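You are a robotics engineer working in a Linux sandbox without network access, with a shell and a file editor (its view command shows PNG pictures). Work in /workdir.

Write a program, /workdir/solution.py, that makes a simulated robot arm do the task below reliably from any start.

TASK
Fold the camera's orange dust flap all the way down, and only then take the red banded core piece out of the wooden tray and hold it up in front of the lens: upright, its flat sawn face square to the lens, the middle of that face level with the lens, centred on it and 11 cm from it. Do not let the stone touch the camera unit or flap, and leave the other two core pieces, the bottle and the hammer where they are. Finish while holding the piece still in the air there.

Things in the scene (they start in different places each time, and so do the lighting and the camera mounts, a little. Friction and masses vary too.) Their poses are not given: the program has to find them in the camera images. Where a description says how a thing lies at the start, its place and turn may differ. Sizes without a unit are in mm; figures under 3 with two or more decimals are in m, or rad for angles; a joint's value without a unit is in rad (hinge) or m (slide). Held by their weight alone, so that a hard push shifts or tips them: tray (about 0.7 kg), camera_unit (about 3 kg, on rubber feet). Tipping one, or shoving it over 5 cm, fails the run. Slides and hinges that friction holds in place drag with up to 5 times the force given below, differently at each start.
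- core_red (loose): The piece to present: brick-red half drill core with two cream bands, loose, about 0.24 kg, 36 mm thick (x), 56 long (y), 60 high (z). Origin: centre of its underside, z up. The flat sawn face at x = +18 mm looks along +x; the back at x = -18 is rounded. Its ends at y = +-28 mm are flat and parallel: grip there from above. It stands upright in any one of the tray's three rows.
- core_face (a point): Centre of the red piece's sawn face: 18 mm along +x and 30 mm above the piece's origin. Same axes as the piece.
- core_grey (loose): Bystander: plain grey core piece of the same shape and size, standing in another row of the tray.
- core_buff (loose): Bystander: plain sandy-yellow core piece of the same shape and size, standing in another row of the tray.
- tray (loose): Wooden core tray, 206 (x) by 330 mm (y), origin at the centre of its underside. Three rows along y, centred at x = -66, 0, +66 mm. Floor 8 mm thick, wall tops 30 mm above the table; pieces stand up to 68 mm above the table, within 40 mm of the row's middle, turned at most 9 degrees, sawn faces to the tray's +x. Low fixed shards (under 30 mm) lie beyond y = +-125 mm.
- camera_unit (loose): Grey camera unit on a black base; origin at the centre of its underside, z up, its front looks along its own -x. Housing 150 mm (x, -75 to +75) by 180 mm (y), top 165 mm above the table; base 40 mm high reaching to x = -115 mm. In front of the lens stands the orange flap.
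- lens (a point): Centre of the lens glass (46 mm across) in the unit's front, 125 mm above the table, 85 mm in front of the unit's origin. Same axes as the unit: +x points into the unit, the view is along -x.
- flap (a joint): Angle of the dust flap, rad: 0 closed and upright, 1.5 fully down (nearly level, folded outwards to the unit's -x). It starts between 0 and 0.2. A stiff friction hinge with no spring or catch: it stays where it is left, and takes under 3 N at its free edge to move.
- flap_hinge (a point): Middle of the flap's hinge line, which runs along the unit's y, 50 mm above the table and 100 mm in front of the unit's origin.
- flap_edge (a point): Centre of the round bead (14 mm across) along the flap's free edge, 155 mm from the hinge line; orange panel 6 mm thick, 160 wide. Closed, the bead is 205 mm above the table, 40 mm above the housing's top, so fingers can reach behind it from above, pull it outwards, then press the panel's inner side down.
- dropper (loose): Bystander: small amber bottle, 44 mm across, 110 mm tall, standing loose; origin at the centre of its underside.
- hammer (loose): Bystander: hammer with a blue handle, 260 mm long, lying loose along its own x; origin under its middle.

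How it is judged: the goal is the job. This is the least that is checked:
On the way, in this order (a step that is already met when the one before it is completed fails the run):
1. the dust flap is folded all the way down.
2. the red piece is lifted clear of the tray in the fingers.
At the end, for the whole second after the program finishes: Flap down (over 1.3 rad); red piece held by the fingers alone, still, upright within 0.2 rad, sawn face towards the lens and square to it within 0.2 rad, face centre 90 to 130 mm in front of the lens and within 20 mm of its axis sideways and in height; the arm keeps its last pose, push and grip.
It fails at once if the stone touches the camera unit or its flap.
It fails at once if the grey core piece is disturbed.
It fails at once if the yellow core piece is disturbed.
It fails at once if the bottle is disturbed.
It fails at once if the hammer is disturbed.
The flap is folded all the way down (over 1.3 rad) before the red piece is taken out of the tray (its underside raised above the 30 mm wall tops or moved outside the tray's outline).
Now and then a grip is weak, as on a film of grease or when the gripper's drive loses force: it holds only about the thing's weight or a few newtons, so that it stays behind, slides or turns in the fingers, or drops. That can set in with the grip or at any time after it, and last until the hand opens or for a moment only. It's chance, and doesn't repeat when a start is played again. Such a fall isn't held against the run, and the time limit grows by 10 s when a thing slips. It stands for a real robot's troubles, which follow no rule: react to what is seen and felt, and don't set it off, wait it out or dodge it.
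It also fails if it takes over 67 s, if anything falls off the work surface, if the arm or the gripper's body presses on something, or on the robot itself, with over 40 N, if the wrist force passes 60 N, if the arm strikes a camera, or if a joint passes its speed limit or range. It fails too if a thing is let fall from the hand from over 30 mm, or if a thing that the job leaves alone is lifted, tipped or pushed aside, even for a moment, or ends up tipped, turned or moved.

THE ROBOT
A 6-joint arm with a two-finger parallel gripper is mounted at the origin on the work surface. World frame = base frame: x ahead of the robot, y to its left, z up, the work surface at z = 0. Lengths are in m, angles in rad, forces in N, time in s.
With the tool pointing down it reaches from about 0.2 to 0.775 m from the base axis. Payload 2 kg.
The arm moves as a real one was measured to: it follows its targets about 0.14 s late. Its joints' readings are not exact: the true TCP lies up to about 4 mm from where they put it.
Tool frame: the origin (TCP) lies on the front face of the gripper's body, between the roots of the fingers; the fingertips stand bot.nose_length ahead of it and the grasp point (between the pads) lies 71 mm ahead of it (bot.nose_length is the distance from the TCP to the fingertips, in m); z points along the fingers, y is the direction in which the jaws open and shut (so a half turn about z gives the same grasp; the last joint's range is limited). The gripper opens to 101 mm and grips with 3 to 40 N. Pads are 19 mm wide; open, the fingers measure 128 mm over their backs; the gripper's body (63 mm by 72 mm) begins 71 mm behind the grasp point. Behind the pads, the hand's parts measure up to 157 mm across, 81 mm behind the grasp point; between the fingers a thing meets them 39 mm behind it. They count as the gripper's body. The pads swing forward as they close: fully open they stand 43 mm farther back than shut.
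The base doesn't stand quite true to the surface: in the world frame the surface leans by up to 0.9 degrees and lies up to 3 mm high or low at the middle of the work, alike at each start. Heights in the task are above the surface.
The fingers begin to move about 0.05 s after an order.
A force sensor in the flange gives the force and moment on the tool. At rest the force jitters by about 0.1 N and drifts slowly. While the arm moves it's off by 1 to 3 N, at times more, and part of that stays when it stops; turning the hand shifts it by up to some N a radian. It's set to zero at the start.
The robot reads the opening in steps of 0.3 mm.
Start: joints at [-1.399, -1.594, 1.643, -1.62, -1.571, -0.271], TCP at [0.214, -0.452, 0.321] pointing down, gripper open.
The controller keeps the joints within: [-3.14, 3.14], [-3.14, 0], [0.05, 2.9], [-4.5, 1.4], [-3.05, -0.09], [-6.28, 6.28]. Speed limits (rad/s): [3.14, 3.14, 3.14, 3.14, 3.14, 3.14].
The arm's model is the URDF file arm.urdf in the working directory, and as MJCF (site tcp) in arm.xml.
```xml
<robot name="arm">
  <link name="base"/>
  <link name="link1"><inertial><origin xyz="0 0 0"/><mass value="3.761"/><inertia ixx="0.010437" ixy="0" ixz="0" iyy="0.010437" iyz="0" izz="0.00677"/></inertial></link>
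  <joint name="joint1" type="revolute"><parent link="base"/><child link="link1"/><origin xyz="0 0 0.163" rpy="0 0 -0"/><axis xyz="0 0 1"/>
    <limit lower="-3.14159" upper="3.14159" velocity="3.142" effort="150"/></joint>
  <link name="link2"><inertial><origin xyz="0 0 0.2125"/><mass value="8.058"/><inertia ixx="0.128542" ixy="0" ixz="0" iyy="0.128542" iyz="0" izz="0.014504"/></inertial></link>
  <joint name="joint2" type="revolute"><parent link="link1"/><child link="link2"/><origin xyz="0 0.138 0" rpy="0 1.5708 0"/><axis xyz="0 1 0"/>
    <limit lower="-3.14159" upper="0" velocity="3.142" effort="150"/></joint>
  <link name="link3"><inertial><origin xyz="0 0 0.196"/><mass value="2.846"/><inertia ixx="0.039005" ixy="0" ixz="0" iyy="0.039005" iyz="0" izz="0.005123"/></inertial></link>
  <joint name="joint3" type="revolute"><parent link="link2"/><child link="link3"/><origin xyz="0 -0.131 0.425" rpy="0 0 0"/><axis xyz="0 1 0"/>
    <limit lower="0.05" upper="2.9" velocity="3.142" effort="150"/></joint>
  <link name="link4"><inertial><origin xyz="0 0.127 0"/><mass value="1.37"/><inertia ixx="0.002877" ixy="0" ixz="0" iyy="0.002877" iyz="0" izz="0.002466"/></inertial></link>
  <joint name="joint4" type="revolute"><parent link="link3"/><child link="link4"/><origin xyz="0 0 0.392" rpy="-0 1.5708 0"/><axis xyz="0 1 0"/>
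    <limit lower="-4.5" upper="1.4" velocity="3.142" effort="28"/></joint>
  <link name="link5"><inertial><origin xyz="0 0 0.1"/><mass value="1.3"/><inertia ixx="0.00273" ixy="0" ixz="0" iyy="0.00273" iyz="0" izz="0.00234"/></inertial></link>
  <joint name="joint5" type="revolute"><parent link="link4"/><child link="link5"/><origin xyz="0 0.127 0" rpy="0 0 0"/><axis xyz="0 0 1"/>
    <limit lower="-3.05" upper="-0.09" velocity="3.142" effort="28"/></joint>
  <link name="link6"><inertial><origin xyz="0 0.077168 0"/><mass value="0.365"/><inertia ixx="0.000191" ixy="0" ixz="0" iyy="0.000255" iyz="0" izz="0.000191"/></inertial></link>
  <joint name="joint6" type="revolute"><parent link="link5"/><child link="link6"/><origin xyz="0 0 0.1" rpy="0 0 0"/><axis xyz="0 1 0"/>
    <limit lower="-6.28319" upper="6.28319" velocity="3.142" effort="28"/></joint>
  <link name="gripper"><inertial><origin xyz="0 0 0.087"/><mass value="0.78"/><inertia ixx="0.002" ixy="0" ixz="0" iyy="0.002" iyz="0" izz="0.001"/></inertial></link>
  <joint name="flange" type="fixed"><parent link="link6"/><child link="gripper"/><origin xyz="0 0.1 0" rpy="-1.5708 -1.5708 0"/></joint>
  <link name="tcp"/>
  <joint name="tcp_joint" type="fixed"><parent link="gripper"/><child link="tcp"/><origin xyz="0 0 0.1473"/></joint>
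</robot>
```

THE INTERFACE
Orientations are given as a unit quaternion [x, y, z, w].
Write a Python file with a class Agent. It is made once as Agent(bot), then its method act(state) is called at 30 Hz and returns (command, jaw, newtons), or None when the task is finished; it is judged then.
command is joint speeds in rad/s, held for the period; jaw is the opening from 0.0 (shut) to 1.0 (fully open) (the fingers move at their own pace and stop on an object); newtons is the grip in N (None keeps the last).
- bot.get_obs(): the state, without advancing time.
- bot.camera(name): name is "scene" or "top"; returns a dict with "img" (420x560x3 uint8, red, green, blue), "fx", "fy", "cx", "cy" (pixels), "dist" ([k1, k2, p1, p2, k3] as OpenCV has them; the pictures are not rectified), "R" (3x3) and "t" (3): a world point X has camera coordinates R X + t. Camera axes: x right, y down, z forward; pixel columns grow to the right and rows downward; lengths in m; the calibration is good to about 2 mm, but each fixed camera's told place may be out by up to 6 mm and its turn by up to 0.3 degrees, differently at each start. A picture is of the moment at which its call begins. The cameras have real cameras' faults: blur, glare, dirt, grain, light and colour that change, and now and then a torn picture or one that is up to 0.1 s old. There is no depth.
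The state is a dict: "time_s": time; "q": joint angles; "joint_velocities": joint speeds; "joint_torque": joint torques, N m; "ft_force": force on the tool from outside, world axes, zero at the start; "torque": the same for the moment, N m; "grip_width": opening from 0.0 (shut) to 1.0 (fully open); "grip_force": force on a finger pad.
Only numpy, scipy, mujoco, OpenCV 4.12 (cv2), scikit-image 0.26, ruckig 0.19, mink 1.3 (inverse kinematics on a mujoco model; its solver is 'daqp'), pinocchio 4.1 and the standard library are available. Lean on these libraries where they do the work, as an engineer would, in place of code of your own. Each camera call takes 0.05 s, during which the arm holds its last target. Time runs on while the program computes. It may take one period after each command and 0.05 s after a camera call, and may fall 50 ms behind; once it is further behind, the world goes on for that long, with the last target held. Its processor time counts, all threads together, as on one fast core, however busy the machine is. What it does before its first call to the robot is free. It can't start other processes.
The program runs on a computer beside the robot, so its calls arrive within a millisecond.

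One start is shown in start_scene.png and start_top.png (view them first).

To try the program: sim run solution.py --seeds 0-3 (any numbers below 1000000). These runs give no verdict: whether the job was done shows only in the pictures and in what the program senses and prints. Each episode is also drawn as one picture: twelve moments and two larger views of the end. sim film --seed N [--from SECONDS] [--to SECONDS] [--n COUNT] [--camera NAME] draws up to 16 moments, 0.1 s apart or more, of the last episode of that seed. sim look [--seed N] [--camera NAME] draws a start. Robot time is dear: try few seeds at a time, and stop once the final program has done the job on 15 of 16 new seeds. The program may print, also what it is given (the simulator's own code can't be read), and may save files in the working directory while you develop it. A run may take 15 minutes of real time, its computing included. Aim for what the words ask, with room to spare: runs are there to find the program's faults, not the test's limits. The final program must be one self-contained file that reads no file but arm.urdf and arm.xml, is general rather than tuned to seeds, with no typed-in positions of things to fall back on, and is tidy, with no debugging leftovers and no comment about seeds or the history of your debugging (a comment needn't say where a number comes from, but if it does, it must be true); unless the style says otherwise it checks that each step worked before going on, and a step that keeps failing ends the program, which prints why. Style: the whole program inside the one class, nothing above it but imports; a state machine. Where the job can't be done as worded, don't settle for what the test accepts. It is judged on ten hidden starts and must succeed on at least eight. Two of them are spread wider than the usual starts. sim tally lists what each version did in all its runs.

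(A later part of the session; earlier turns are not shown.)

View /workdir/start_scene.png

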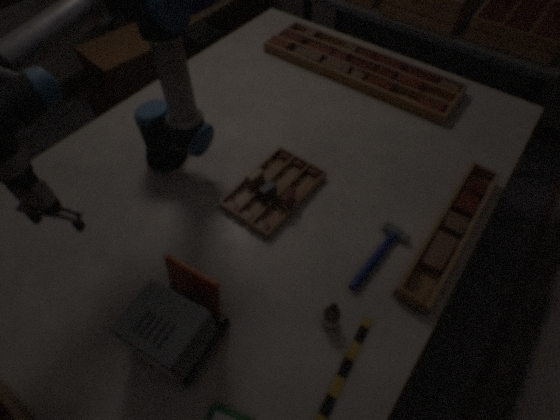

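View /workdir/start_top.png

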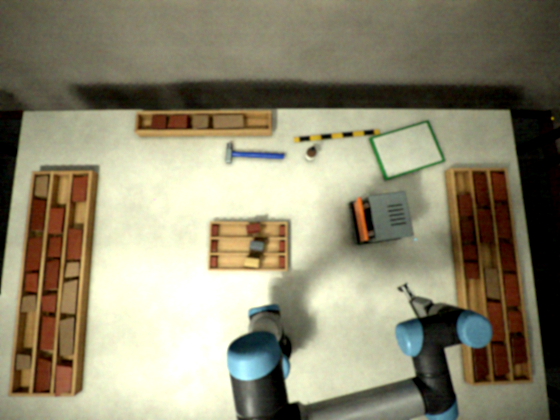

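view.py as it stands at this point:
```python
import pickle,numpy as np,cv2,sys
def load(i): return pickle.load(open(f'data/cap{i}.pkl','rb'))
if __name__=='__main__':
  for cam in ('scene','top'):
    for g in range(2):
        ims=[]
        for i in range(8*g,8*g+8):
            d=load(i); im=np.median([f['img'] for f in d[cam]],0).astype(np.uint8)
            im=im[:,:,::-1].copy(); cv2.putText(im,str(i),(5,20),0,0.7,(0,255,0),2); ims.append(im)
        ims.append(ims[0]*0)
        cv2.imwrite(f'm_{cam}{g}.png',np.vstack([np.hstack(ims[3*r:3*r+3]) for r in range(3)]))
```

```bash
cd /workdir; cat > zoom.py <<'E'
from view import *
tray_top={0:(212,222),1:(245,215),2:(213,238),3:(250,240),4:(237,234),5:(248,212),6:(231,225),7:(242,246),8:(270,207),9:(258,235),10:(270,222),11:(252,235),12:(220,246),13:(263,211),14:(214,233),15:(257,233)}
tray_sc={0:(326,174),1:(306,202),2:(312,167),3:(273,188),4:(294,172),5:(312,200),6:(305,189),7:(283,187),8:(304,219),9:(275,202),10:(292,219),11:(265,189),12:(293,163),13:(302,220),14:(296,162),15:(274,198)}
u_top={0:(365,224),1:(382,215),2:(355,206),3:(384,227),4:(380,237),5:(348,224),6:(347,239),7:(366,254),8:(350,252),9:(364,225),10:(350,248),11:(376,227),12:(336,246),13:(390,225),14:(388,234),15:(395,235)}
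u_sc={0:(187,298),1:(178,320),2:(225,302),3:(156,314),4:(162,283),5:(208,270),6:(193,263),7:(155,270),8:(183,250),9:(178,295),10:(185,255),11:(160,305),12:(195,240),13:(158,322),14:(135,305),15:(138,318)}
def crop(i,cam,c,h,k):
    d=load(i); im=np.mean([f['img'] for f in d[cam]],0)[c[1]-h:c[1]+h,c[0]-h:c[0]+h]
    im=np.clip(im/np.percentile(im,98)*255,0,255).astype(np.uint8)
    im=cv2.resize(im[:,:,::-1],(k,k),interpolation=cv2.INTER_CUBIC);cv2.putText(im,str(i),(5,20),0,0.7,(0,255,0),2);return im
if __name__=='__main__':
  for nm,cam,T,h in (('tt','top',tray_top,48),('ts','scene',tray_sc,60),('ut','top',u_top,45),('us','scene',u_sc,75)):
    ims=[crop(i,cam,T[i],h,450) for i in range(16)]
    cv2.imwrite(f'z_{nm}.png',np.vstack([np.hstack(ims[4*r:4*r+4]) for r in range(4)]))
E
python zoom.py
```

View /workdir/z_tt.png

View /workdir/z_ts.png

View /workdir/z_ut.png

View /workdir/z_us.png

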